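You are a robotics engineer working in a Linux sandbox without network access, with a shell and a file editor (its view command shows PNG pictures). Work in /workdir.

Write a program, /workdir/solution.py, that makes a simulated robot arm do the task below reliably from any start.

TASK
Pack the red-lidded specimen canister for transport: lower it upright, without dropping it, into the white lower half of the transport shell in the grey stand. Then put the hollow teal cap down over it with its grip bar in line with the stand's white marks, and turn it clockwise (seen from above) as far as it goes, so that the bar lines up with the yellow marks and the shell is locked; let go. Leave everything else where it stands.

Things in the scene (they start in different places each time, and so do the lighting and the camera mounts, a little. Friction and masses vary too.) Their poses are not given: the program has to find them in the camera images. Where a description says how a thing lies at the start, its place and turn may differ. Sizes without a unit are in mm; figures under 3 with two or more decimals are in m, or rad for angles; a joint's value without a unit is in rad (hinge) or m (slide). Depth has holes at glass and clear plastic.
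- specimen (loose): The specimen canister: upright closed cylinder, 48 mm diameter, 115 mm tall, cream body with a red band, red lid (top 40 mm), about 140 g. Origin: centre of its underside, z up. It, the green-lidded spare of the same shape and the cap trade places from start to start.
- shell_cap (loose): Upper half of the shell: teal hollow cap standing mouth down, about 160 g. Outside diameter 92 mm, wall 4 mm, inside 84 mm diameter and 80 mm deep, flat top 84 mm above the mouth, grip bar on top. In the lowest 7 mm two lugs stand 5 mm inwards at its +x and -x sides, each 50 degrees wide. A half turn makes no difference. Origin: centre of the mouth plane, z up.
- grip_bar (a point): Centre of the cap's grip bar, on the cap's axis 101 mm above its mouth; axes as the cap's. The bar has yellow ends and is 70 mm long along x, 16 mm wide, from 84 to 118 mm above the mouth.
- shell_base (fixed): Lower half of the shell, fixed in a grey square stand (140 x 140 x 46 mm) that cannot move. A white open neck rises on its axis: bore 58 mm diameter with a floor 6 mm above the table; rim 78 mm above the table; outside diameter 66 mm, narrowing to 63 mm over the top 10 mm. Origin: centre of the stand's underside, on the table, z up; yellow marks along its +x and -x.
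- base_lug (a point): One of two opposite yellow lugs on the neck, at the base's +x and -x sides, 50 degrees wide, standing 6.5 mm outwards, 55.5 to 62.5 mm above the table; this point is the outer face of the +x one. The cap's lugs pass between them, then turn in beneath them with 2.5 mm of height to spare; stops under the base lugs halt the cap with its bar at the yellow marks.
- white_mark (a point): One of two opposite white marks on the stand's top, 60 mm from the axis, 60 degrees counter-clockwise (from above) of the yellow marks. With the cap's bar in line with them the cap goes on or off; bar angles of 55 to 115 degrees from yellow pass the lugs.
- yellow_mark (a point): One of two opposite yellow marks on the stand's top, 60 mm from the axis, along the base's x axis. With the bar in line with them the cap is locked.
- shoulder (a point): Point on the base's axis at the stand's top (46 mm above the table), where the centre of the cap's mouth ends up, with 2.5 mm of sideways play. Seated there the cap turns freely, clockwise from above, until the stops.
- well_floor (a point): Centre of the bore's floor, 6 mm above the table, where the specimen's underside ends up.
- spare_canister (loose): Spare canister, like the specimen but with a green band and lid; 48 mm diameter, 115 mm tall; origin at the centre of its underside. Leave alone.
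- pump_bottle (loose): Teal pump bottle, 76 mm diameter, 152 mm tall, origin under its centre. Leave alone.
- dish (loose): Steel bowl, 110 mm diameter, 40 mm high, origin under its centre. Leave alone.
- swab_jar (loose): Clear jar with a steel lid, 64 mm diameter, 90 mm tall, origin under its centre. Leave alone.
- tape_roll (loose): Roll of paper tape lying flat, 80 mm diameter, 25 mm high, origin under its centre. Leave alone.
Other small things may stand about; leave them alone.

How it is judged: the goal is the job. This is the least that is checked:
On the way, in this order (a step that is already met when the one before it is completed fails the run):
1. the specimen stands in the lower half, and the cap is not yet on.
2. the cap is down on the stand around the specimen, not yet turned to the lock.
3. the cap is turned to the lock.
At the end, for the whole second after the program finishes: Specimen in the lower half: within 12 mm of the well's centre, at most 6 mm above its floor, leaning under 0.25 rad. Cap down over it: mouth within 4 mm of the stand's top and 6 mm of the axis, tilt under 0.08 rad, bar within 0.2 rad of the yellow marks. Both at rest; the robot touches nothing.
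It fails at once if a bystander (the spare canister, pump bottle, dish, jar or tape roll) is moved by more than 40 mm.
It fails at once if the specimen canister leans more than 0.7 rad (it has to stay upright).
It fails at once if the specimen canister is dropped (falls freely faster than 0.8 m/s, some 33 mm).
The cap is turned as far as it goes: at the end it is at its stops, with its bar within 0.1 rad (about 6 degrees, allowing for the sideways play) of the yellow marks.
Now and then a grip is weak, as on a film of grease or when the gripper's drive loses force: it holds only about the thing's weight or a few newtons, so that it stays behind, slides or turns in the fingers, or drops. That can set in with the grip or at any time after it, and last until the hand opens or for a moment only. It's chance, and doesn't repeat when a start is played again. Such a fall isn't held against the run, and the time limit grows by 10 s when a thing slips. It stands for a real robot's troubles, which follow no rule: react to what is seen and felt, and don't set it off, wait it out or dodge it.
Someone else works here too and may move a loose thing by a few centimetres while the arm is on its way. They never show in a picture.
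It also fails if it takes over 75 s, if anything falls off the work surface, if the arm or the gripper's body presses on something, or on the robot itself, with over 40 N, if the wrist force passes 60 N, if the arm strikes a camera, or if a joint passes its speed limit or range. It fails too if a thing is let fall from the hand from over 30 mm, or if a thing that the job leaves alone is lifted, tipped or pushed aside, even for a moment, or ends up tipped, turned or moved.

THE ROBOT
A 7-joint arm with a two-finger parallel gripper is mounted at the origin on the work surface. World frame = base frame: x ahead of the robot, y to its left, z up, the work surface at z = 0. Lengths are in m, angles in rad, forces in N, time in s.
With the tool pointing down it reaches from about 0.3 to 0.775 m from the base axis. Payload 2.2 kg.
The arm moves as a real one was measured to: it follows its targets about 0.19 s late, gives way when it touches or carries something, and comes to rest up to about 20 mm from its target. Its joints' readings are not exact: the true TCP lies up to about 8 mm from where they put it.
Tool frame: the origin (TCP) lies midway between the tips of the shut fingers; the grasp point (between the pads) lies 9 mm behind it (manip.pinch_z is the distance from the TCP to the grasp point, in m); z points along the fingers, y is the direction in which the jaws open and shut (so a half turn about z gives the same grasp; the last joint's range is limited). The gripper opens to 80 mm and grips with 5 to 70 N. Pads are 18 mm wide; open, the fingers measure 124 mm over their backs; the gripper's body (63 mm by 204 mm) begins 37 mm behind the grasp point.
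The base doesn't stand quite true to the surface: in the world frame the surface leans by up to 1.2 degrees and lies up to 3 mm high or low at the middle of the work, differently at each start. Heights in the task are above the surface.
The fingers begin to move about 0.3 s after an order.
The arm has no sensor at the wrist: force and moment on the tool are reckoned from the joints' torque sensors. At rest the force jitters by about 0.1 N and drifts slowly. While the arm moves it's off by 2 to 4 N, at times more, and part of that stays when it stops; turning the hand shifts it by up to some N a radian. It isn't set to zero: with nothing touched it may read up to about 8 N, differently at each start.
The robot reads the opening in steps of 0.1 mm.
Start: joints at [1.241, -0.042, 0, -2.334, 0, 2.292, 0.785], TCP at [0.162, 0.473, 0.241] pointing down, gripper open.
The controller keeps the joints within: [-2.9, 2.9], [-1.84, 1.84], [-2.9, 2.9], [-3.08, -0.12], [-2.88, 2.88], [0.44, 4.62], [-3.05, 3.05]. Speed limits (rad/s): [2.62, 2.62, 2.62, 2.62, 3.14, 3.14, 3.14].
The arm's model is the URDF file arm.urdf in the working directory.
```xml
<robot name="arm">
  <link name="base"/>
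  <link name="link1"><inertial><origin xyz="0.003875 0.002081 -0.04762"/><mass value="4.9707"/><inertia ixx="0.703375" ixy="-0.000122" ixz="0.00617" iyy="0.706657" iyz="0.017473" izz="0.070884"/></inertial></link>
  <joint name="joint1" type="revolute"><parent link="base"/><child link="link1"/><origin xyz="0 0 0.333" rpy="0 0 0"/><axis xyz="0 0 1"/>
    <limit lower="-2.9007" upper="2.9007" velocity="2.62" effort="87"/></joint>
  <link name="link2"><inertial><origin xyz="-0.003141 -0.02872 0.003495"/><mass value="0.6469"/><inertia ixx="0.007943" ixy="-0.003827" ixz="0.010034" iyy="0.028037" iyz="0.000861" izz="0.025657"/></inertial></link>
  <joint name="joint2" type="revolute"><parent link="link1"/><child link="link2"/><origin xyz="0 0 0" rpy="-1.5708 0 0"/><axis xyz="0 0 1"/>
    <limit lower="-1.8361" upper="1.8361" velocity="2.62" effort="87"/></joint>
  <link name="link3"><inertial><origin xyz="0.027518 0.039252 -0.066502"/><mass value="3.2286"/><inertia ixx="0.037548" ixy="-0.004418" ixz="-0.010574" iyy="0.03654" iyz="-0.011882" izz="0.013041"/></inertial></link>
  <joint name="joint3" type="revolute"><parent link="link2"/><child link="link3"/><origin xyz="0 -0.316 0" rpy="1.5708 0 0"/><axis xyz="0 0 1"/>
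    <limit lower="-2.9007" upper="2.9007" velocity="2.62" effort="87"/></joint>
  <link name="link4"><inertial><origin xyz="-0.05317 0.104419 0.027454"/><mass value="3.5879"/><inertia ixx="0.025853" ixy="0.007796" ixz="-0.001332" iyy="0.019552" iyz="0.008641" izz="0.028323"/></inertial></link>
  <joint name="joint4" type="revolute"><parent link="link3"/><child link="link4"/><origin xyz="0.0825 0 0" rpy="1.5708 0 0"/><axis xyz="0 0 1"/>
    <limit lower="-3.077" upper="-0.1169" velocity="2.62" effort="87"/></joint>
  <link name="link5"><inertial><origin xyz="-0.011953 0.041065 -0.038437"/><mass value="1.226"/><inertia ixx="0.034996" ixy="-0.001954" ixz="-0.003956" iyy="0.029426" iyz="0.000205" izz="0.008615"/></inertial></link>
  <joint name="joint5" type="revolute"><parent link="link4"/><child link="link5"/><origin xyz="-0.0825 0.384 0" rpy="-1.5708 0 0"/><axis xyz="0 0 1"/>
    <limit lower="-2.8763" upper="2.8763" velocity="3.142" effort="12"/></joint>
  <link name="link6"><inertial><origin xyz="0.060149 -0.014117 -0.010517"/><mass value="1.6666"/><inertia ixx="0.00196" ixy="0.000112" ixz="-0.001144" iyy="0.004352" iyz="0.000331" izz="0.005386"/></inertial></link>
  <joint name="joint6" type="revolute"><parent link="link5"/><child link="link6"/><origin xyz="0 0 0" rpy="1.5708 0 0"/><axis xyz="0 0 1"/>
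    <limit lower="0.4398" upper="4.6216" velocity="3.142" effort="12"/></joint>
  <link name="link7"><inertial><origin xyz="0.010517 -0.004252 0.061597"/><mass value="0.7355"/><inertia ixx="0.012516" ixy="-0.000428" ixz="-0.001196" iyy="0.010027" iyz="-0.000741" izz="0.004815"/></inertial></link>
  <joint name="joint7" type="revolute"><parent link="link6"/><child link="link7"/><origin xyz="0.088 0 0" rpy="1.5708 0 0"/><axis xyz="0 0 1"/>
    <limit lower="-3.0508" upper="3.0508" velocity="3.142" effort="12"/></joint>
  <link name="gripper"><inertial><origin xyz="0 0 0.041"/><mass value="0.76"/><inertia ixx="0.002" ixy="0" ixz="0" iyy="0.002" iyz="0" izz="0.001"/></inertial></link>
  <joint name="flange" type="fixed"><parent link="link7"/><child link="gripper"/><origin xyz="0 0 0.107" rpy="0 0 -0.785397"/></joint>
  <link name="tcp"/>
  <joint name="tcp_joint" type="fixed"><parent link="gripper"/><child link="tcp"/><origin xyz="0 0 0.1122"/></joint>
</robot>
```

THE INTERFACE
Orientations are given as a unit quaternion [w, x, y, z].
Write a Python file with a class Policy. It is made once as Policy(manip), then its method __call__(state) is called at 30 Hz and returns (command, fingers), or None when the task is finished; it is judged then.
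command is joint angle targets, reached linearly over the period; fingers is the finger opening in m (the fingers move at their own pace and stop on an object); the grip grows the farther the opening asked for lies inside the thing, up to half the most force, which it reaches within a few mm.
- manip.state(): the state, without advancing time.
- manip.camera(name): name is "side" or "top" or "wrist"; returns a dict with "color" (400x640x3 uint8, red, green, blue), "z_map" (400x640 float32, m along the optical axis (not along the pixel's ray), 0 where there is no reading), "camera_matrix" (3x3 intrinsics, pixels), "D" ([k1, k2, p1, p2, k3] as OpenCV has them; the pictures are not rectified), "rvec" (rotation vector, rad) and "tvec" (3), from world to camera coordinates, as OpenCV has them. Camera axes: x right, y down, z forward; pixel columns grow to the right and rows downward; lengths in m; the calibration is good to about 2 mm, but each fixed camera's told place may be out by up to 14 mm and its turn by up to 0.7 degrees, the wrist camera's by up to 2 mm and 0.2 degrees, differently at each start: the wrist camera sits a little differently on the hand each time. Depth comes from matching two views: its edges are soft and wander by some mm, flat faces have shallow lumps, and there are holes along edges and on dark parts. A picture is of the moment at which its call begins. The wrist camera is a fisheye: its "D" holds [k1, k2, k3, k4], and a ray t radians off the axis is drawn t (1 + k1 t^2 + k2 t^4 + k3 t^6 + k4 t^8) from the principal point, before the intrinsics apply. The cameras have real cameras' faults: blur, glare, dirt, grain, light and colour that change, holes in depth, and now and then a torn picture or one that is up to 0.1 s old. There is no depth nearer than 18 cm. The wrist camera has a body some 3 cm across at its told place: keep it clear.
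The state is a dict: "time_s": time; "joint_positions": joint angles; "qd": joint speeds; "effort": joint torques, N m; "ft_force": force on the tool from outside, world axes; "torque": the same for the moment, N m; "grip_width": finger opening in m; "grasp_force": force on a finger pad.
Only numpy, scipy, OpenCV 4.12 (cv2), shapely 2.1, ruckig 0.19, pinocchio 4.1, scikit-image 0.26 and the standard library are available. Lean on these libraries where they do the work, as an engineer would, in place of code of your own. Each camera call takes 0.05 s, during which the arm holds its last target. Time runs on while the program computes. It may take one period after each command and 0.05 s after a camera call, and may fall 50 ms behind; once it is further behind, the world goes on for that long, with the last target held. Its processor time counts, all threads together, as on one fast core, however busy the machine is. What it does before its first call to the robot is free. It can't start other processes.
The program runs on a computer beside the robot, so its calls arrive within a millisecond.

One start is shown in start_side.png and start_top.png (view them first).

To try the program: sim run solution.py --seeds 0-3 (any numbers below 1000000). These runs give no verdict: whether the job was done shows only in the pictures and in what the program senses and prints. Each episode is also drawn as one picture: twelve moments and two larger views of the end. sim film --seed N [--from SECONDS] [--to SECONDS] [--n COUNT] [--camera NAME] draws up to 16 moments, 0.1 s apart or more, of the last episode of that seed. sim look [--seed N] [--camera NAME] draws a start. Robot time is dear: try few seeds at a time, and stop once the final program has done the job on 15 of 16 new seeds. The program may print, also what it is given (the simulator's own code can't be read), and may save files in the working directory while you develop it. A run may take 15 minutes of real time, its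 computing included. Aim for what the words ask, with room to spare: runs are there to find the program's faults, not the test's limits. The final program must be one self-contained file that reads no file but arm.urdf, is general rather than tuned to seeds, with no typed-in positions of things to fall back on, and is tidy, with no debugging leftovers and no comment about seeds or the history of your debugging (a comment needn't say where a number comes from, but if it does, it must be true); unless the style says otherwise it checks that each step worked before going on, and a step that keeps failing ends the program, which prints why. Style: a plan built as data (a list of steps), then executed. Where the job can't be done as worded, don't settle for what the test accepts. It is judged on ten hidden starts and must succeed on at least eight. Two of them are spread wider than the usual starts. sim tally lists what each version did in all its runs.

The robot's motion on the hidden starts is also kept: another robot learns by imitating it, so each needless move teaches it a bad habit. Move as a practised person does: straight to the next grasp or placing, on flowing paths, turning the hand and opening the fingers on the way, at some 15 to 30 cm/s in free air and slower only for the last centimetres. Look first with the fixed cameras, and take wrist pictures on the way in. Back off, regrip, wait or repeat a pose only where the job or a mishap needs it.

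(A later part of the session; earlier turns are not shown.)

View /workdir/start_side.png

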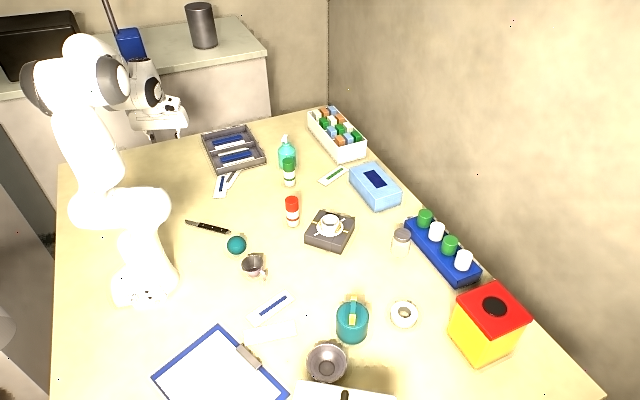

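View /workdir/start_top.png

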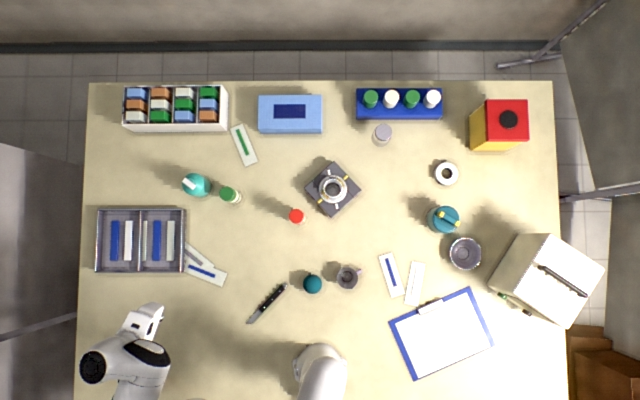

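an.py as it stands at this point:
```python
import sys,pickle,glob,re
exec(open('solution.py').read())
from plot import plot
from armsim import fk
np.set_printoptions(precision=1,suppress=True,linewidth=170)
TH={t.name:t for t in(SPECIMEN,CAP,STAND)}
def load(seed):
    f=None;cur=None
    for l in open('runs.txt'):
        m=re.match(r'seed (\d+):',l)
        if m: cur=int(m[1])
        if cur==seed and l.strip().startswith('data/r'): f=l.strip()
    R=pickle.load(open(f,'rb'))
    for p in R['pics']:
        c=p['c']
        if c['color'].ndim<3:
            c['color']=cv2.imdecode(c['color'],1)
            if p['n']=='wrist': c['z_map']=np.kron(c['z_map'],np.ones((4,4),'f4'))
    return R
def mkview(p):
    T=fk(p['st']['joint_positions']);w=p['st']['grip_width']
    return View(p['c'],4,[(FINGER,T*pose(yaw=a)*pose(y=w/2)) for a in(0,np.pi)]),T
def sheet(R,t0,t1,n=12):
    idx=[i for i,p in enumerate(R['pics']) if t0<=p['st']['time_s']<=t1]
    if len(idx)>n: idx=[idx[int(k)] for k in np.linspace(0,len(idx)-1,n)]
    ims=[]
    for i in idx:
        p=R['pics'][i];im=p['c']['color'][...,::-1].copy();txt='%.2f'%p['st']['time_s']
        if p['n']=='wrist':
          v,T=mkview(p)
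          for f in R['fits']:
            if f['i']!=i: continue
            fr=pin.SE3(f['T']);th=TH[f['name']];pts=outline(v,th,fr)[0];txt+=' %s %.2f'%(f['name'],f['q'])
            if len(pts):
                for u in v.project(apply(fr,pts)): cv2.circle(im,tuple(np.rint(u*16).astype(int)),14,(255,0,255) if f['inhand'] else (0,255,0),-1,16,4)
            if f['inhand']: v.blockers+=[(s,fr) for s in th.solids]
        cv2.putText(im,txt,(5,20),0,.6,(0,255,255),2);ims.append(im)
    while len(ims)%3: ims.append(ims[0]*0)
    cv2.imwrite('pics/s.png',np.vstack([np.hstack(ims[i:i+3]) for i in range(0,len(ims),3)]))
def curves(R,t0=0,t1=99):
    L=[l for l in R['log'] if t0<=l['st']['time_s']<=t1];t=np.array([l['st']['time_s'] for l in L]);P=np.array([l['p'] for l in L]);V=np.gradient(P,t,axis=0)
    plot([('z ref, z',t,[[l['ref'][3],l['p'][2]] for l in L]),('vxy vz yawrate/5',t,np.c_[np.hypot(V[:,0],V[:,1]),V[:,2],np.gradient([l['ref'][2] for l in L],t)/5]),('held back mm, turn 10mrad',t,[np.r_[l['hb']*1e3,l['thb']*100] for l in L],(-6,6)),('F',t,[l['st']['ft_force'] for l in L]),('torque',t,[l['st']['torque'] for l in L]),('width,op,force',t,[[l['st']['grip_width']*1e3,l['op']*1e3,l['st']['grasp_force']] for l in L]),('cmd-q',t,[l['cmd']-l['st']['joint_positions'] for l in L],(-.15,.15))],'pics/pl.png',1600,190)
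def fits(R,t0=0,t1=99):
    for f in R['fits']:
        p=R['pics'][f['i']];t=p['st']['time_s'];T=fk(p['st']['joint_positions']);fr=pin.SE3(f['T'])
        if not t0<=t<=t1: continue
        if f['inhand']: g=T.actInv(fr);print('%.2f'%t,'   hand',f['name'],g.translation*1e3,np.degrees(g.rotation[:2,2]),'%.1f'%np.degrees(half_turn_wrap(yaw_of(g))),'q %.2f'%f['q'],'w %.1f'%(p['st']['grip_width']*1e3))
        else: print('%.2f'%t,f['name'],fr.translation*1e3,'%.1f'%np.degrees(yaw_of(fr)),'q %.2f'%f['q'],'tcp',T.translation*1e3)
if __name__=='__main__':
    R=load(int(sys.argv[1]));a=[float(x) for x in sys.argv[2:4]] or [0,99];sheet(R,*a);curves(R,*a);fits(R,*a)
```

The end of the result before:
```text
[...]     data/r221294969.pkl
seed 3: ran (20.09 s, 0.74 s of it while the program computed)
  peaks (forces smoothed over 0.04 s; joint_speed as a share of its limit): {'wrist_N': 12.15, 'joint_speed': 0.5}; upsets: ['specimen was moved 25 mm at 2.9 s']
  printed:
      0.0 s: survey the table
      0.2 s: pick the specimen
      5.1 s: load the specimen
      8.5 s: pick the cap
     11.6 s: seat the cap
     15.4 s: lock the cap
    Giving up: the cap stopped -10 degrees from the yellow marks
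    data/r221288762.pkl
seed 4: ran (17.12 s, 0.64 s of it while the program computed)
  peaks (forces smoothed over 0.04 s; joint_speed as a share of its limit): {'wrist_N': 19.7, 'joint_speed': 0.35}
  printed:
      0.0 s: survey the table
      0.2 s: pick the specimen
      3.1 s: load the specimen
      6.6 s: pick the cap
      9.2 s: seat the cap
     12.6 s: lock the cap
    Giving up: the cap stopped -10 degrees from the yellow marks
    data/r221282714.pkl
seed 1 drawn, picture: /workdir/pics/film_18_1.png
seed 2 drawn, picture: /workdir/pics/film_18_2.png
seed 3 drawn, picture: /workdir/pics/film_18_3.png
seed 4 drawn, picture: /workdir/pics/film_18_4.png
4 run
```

```bash
cd /workdir; python3 an.py 1 9.5 99; cp pics/s.png pics/s1.png;  python3 an.py 4 8.5 99
```

View /workdir/pics/s.png

View /workdir/pics/pl.png

View /workdir/pics/s1.png

```text
9.55 cap [608.5 330.3   3.3] 155.1 q 0.65 tcp [609.8 330.6 131.6]
9.55 cap [608.5 330.3   3.3] 155.0 q 0.66 tcp [609.8 330.6 131.6]
10.20    hand cap [-0.2 -0.3 95.4] [-0.  0.] -89.9 q 0.45 w 69.7
10.52    hand cap [-0.2 -0.4 95.6] [0. 0.] -89.8 q 0.44 w 69.7
10.83    hand cap [-0.3 -0.5 95.6] [0.1 0.1] -89.9 q 0.43 w 69.7
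11.15    hand cap [-0.4 -0.5 95.6] [0.  0.1] -89.7 q 0.55 w 69.7
11.47    hand cap [-0.4 -0.6 96. ] [-0.1 -0. ] -89.7 q 0.37 w 69.7
11.47 stand [659.1  13.2   5. ] 105.5 q 0.77 tcp [632.4 166.6 255.1]
11.65    hand cap [-0.4 -0.4 95.7] [-0.  0.] -89.9 q 0.38 w 69.7
11.65 stand [658.8  12.5   4.5] 107.0 q 0.75 tcp [638.  113.9 255.8]
11.80    hand cap [-0.5 -0.6 95.8] [-0.   0.1] -89.8 q 0.51 w 69.7
11.80 stand [658.6  11.9   3.7] 106.9 q 0.74 tcp [641.   80.1 259.5]
11.95    hand cap [-0.4 -0.6 96. ] [-0.1 -0. ] -89.9 q 0.54 w 69.7
11.95 stand [658.7  11.9   3.6] 106.7 q 0.73 tcp [642.9  62.3 259.1]
12.10    hand cap [-0.2 -0.6 95.9] [-0.2  0. ] -89.8 q 0.61 w 69.7
12.10 stand [658.8  11.3   2.8] 106.4 q 0.78 tcp [644.   52.7 258.6]
12.25    hand cap [-0.  -0.4 95.5] [-0.1  0. ] -89.8 q 0.51 w 69.7
12.25 stand [659.   10.8   2.5] 106.2 q 0.81 tcp [646.9  41.8 258.4]
12.40    hand cap [-0.1 -0.5 95.5] [-0.1  0.1] -89.8 q 0.53 w 69.7
12.40 stand [659.1  10.4   2.5] 106.0 q 0.79 tcp [649.3  33.4 255.8]
12.55    hand cap [-0.1 -0.5 95.6] [-0.1  0. ] -89.8 q 0.54 w 69.7
12.55 stand [659.4  10.1   2.5] 106.0 q 0.81 tcp [651.4  28.1 249.4]
12.70    hand cap [-0.  -0.5 95.6] [-0.1  0.1] -89.8 q 0.56 w 69.7
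12.70 stand [659.4   9.9   2.6] 105.9 q 0.83 tcp [654.   22.3 244.3]
12.85    hand cap [ 0.  -0.6 95.4] [-0.   0.1] -89.8 q 0.53 w 69.7
12.85 stand [659.2  10.    2.4] 105.8 q 0.82 tcp [656.4  15.4 238.5]
13.00    hand cap [ 0.1 -0.5 95.3] [-0.1  0.1] -89.7 q 0.54 w 69.7
13.00 stand [659.   10.4   2.3] 105.8 q 0.81 tcp [658.6  12.8 226.4]
13.15    hand cap [ 0.1 -0.6 95.5] [-0.1  0.1] -89.7 q 0.60 w 69.7
13.15 stand [658.8  10.8   2.1] 105.9 q 0.78 tcp [659.6  12.7 204.7]
13.30    hand cap [-0.1 -0.6 95.6] [-0.1  0.1] -89.7 q 0.59 w 69.7
13.30 stand [658.7  11.4   1.9] 106.2 q 0.82 tcp [660.1  12.7 178.2]
13.62    hand cap [ 0.2 -0.7 95.6] [-0.2  0.3] -89.8 q 0.61 w 69.7
13.93    hand cap [-0.  -0.7 95.5] [-0.1  0.2] -89.7 q 0.56 w 69.7
9.28    hand cap [-0.2  1.  95.3] [-0.1 -0.1] -0.5 q 0.80 w 15.8
9.59    hand cap [ 0.1  0.9 95.3] [-0.3 -0. ] -0.4 q 0.81 w 15.8
9.91    hand cap [ 0.1  0.8 95.4] [-0.3 -0. ] -0.2 q 0.86 w 15.8
10.22    hand cap [ 0.2  0.4 95.1] [-0.2  0. ] 0.5 q 0.80 w 15.8
10.38    hand cap [ 0.   0.8 95.2] [-0.2 -0. ] -0.1 q 0.79 w 15.8
10.38 stand [548.   70.7   4.3] 136.3 q 1.00 tcp [604.9 205.8 227.5]
10.53    hand cap [-0.1  1.2 94.9] [-0.1 -0.1] -0.7 q 0.79 w 15.8
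10.53 stand [547.1  69.6   4.1] 136.6 q 0.95 tcp [592.3 176.1 240.6]
10.68    hand cap [-0.1  0.9 95.5] [-0.2 -0.1] -0.1 q 0.75 w 15.8
10.68 stand [546.6  68.7   3.9] 136.5 q 0.97 tcp [581.5 139.5 251.9]
10.82    hand cap [-0.1  0.7 95.7] [-0.3 -0.1] 0.0 q 0.65 w 15.8
10.82 stand [546.3  68.2   4. ] 136.3 q 1.00 tcp [567.5 105.6 256.8]
10.97    hand cap [ 0.1  0.5 95.3] [-0.3 -0. ] 0.4 q 0.66 w 15.8
10.97 stand [546.   67.8   3.4] 136.8 q 1.00 tcp [556.3  83.3 255.6]
11.12    hand cap [ 0.2  0.5 95.5] [-0.3 -0.1] 0.3 q 0.72 w 15.8
11.12 stand [545.9  68.4   3.6] 136.8 q 1.00 tcp [546.8  74.9 249.2]
11.28    hand cap [ 0.1  0.8 95.7] [-0.4 -0.1] 0.1 q 0.73 w 15.8
11.28 stand [546.   68.6   3.3] 136.8 q 1.00 tcp [544.3  72.7 236.8]
11.43    hand cap [ 0.   0.7 95.7] [-0.4 -0.1] 0.0 q 0.79 w 15.8
11.43 stand [545.6  69.    3.3] 136.9 q 1.00 tcp [544.   70.7 215.5]
11.57    hand cap [ 0.1  0.6 95.7] [-0.4 -0.1] 0.1 q 0.82 w 15.8
11.57 stand [545.4  69.5   3.6] 136.9 q 1.00 tcp [543.7  70.9 189. ]
11.89    hand cap [ 0.   0.7 95.9] [-0.4 -0.1] -0.1 q 0.83 w 15.8
12.21    hand cap [-0.   0.7 95.9] [-0.4 -0.1] -0.1 q 0.83 w 15.8
12.53    hand cap [-0.   0.7 95.9] [-0.4 -0. ] -0.2 q 0.71 w 15.8
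15.34    hand cap [-0.5  2.  95.8] [-0.3 -0.9] -3.8 q 0.89 w 16.5
15.34 stand [544.5  71.6   4.2] 137.0 q 1.00 tcp [543.6  69.9 146.4]
```

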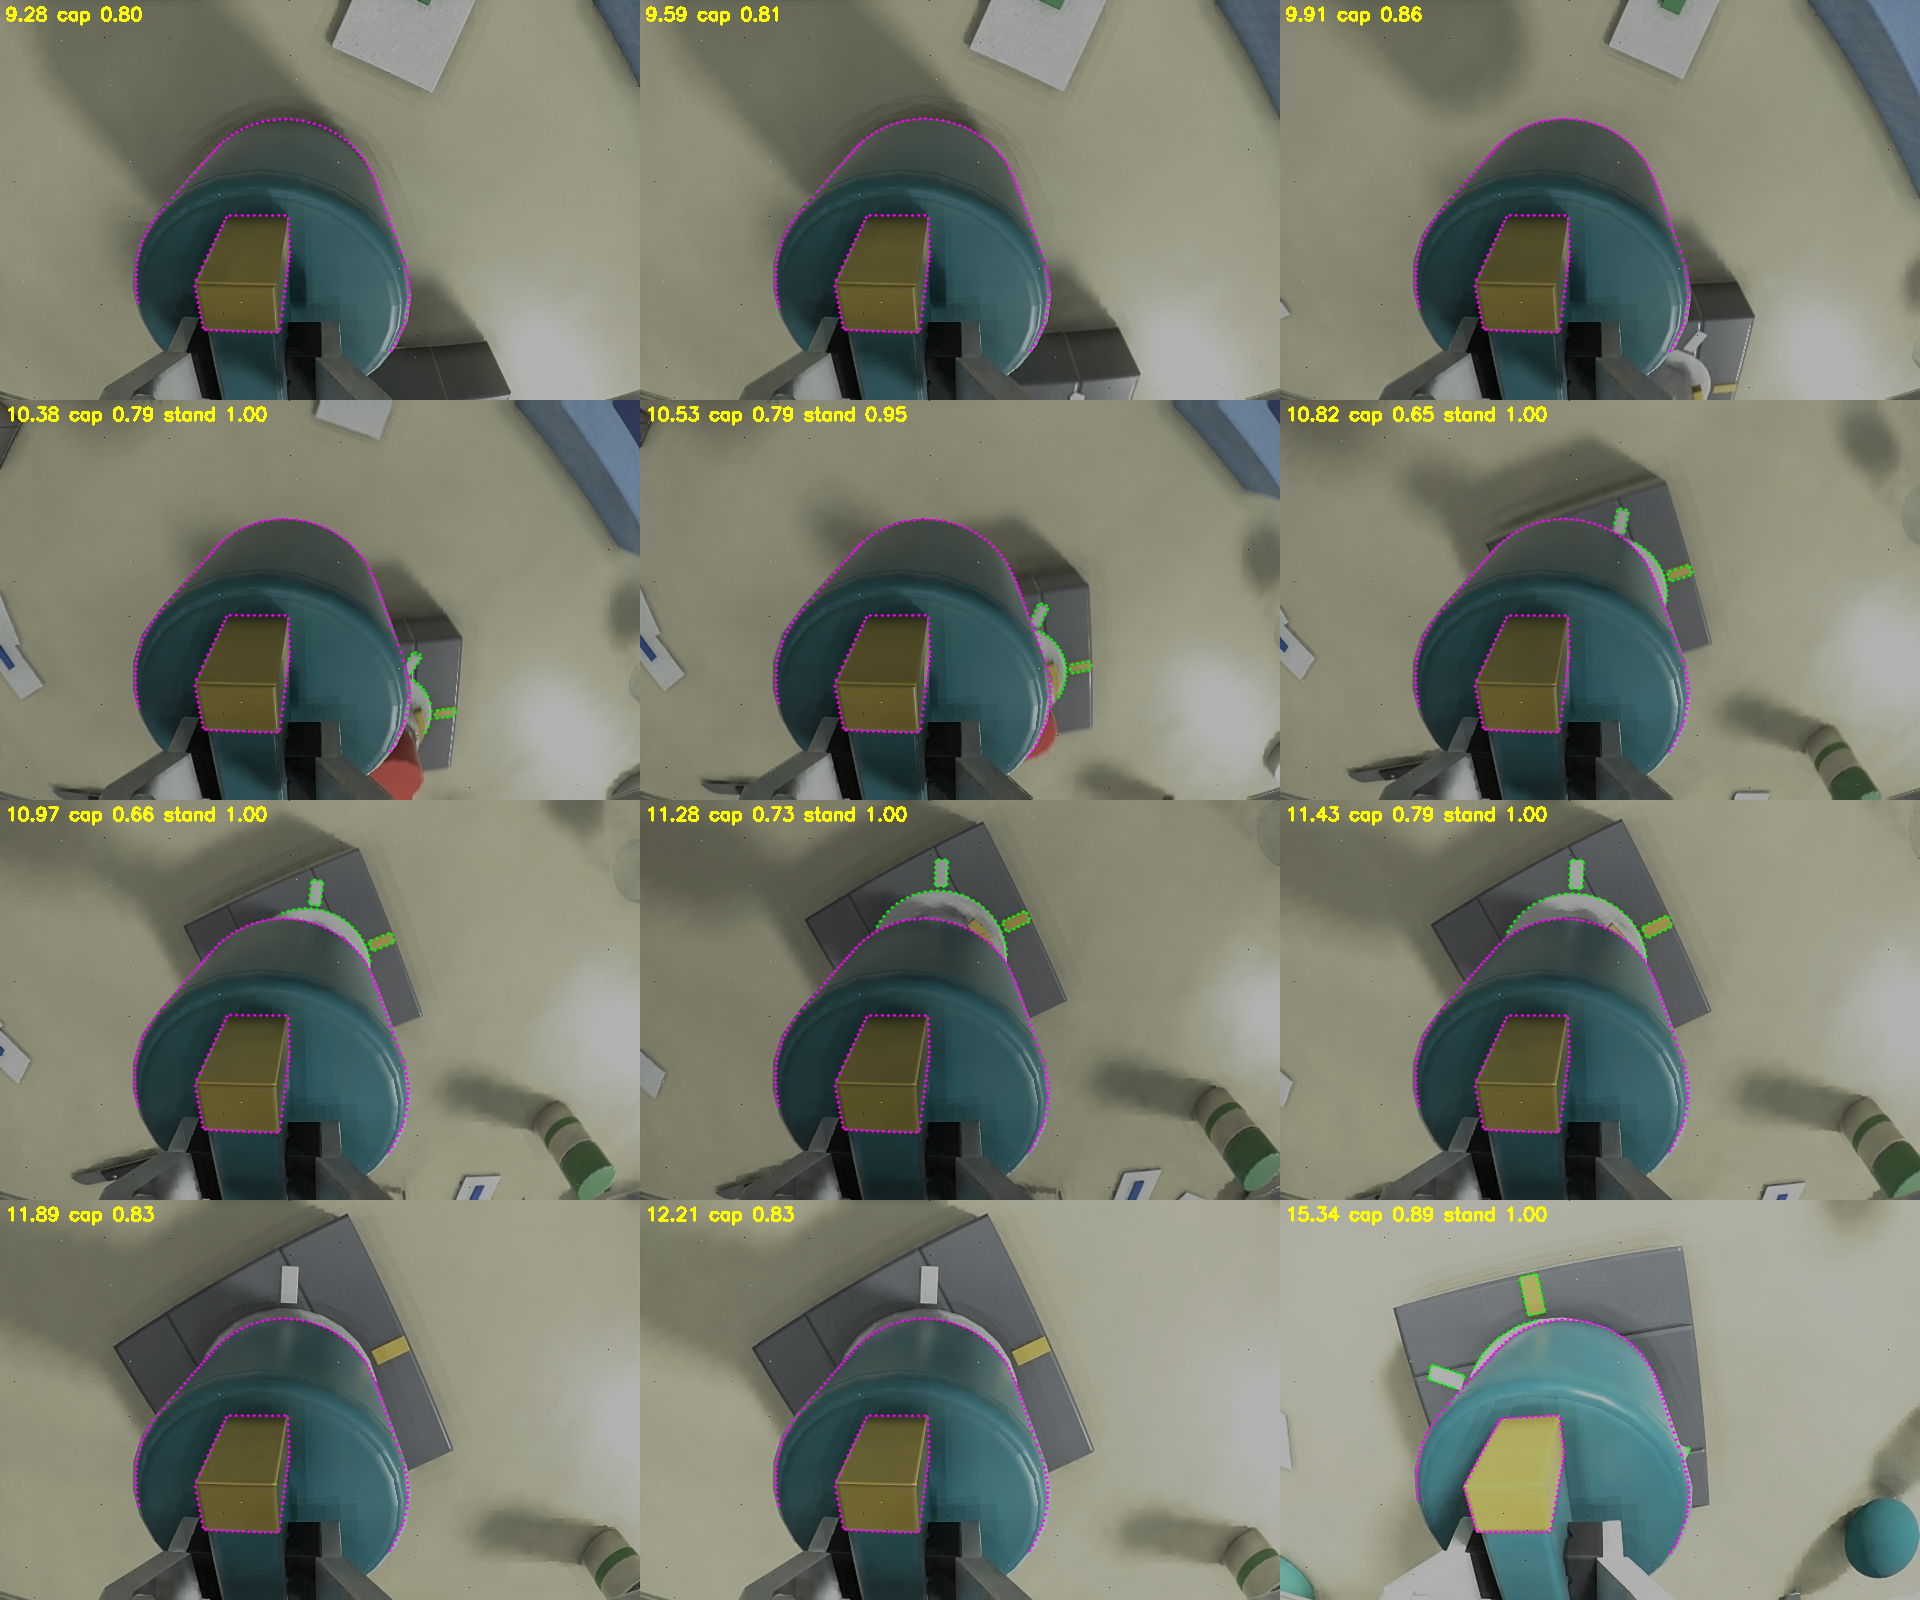

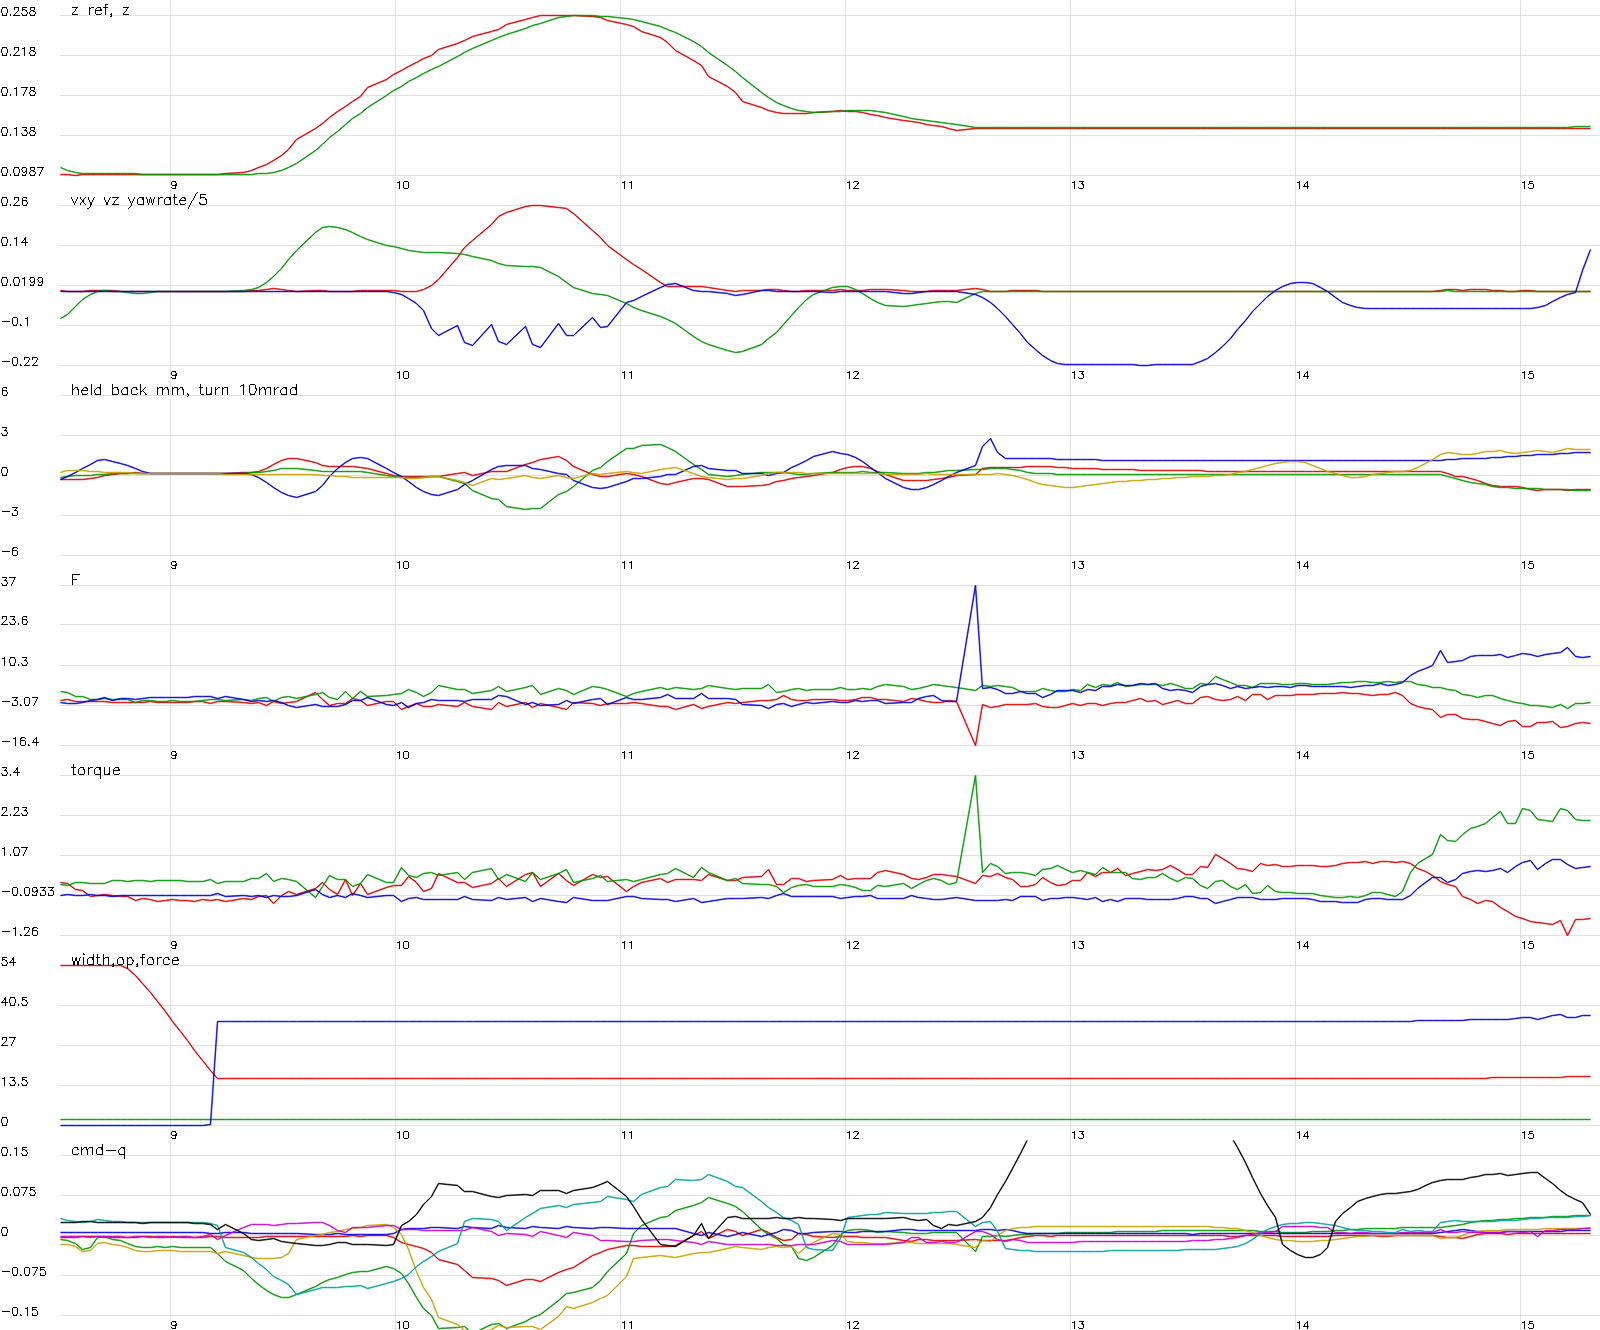

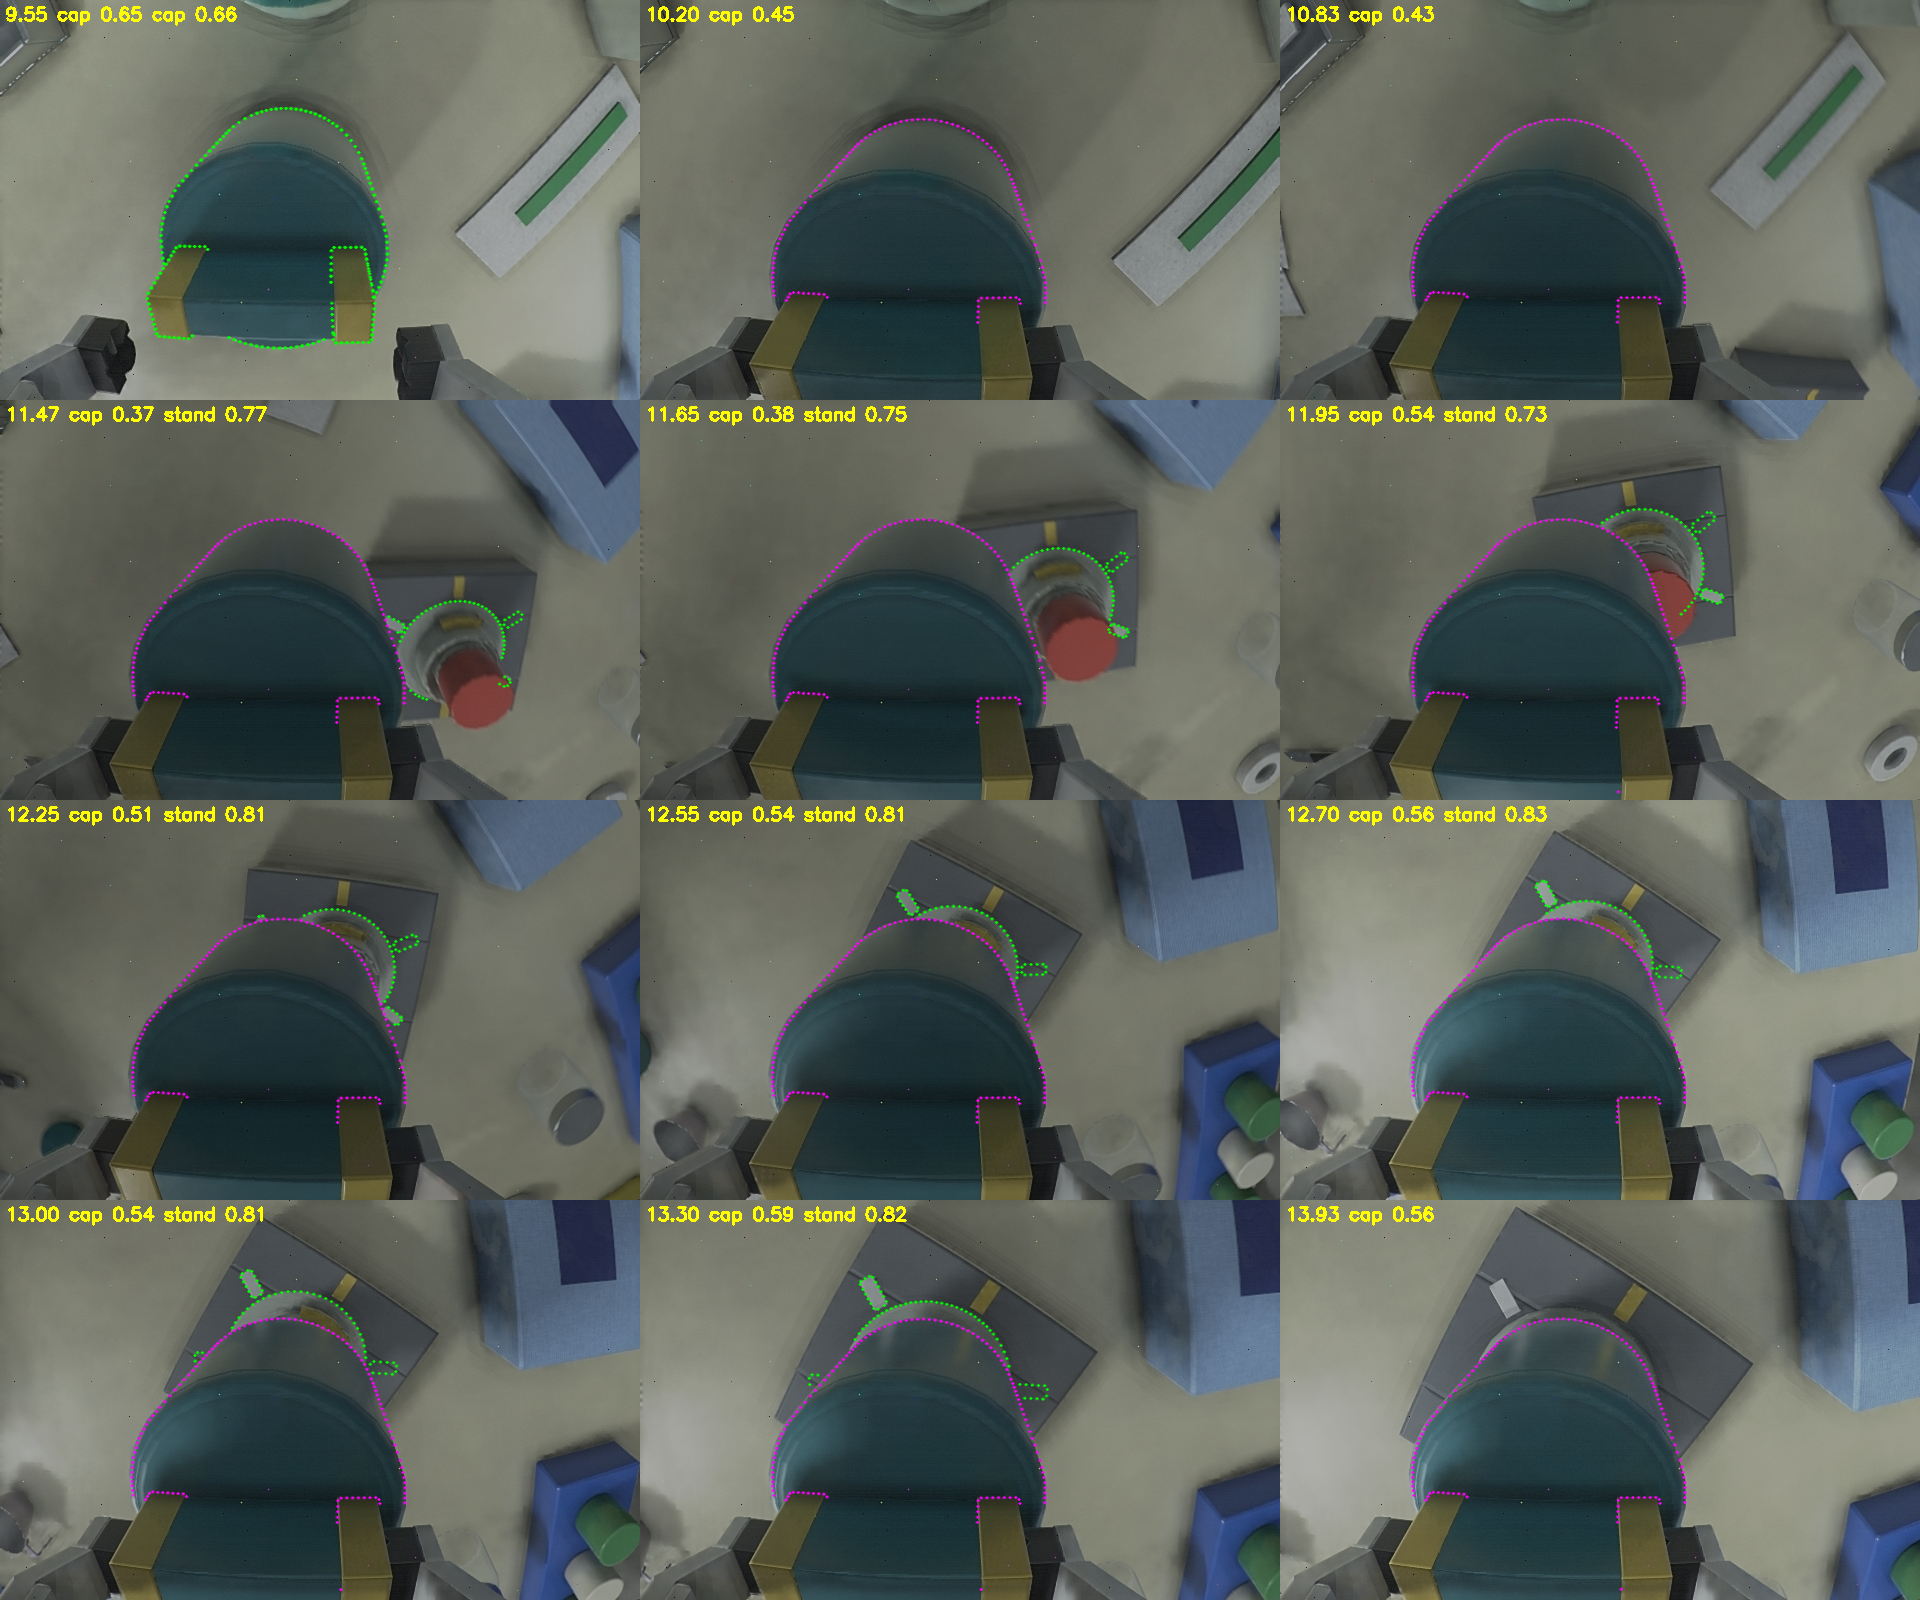

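```bash
cd /workdir; cat > t2.py <<'E'
exec(open('an.py').read().split("if __name__")[0])
p=Profile([0.1],[.18],[.7],[4.]);o=[]
for i in range(45):
    p.aim(.255+(i//5%2)*.0004,.18);p.advance(1/30);o.append(p.velocity[0]*1e3)
print(np.array(o))
R=load(4)
print(np.array([[l['st']['time_s']*100,l['ref'][3]*1e3] for l in R['log'] if 9.2<l['st']['time_s']<10.8]).T)
E
python3 t2.py
```

```text
[  2.2   8.9  20.   35.6  55.6  78.8 102.1 125.2 145.1 160.5 171.4 177.9 180.  180.  180.  180.  180.  180.  180.  180.  180.  180.  180.  180.  180.  180.  177.3 170.2
 158.6 142.6 122.2  98.9  75.6  52.4  32.3  16.7   5.6  -1.1  -3.4  -1.2   1.   -0.8  -0.3  -0.   -0. ]
[[ 920.8  924.2  932.5  935.8  939.2  942.5  945.8  949.2  952.5  955.8  964.2  967.5  970.8  974.2  977.5  980.8  984.2  987.5  995.8  999.2 1002.5 1005.8 1009.2
  1012.5 1015.8 1019.2 1027.5 1030.8 1034.2 1042.5 1045.8 1049.2 1057.5 1060.8 1064.2 1072.5 1075.8 1079.2]
 [  99.3   99.8  101.6  103.4  106.1  109.5  113.6  118.5  123.8  133.9  144.4  150.2  155.9  161.5  166.8  172.1  177.1  185.6  193.7  198.   202.3  206.3  210.2
   214.   217.6  223.5  229.   231.9  236.6  240.9  243.5  248.3  252.6  254.7  256.9  257.6  257.6  257.1]]
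```

```bash
cd /workdir; cat > t2.py <<'E'
exec(open('an.py').read().split("if __name__")[0])
R=load(4)
for l in R['log']:
    if 9.0<l['st']['time_s']<9.7: print(l['st']['time_s'],l['ref']*1e3,l['tr']['stand']*1e3)
for v0 in (0,.04):
  p=Profile([0.1],[.18],[.7],[4.]);o=[];r=np.random.default_rng(0);p.velocity=np.array([v0])
  for i in range(45):
    p.aim(.255+r.normal()*.0004,.18);p.advance(1/30);o.append(p.velocity[0]*1e3)
  print(np.array(o))
E
python3 t2.py
```

```text
9.0083 [617.4 222.7 804.   99.3] [ 545.6   69.3    4.2 2389.2]
9.0417 [617.4 222.7 804.   99.3] [ 545.6   69.3    4.2 2389.2]
9.075 [617.4 222.7 804.   99.3] [ 545.6   69.3    4.2 2389.2]
9.1083 [617.4 222.7 804.   99.3] [ 545.6   69.3    4.2 2389.2]
9.1417 [617.4 222.7 804.   99.3] [ 545.6   69.3    4.2 2389.2]
9.175 [617.4 222.7 804.   99.3] [ 545.6   69.3    4.2 2389.2]
9.2083 [617.4 222.7 804.   99.3] [ 545.6   69.3    4.2 2389.2]
9.2417 [617.4 222.7 804.   99.8] [ 545.6   69.3    4.2 2389.2]
9.325 [617.4 222.7 804.  101.6] [ 545.6   69.3    4.2 2389.2]
9.3583 [617.4 222.7 804.  103.4] [ 545.6   69.3    4.2 2389.2]
9.3917 [617.4 222.7 804.  106.1] [ 545.6   69.3    4.2 2389.2]
9.425 [617.4 222.7 804.  109.5] [ 545.6   69.3    4.2 2389.2]
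9.4583 [617.4 222.7 804.  113.6] [ 545.6   69.3    4.2 2389.2]
9.4917 [617.4 222.7 804.  118.5] [ 545.6   69.3    4.2 2389.2]
9.525 [617.4 222.7 804.  123.8] [ 545.6   69.3    4.2 2389.2]
9.5583 [617.4 222.7 804.  133.9] [ 545.6   69.3    4.2 2389.2]
9.6417 [617.4 222.7 804.  144.4] [ 545.6   69.3    4.2 2389.2]
9.675 [617.4 222.7 804.  150.2] [ 545.6   69.3    4.2 2389.2]
[  2.2   8.9  20.   35.6  55.6  78.8 102.1 125.2 145.1 160.5 171.4 177.9 180.  180.  180.  180.  180.  180.  180.  180.  180.  180.  180.  180.  180.  179.9 177.  169.6
 157.8 141.7 121.1  97.8  74.4  52.8  33.1  17.9   5.9  -1.6  -4.7  -3.4  -2.1  -0.7   4.9   9.3   9.3]
[ 42.2  48.9  60.   75.6  95.6 118.8 139.9 156.5 168.7 176.5 179.9 178.8 177.6 179.9 180.  180.  180.  180.  180.  180.  180.  180.  180.  179.9 176.8 169.3 157.3 140.9
 120.1  96.8  73.4  50.3  30.6  15.4   4.6  -1.8  -5.2  -4.4   0.8   7.2   9.1   6.8   1.5  -3.1  -6.1]
```

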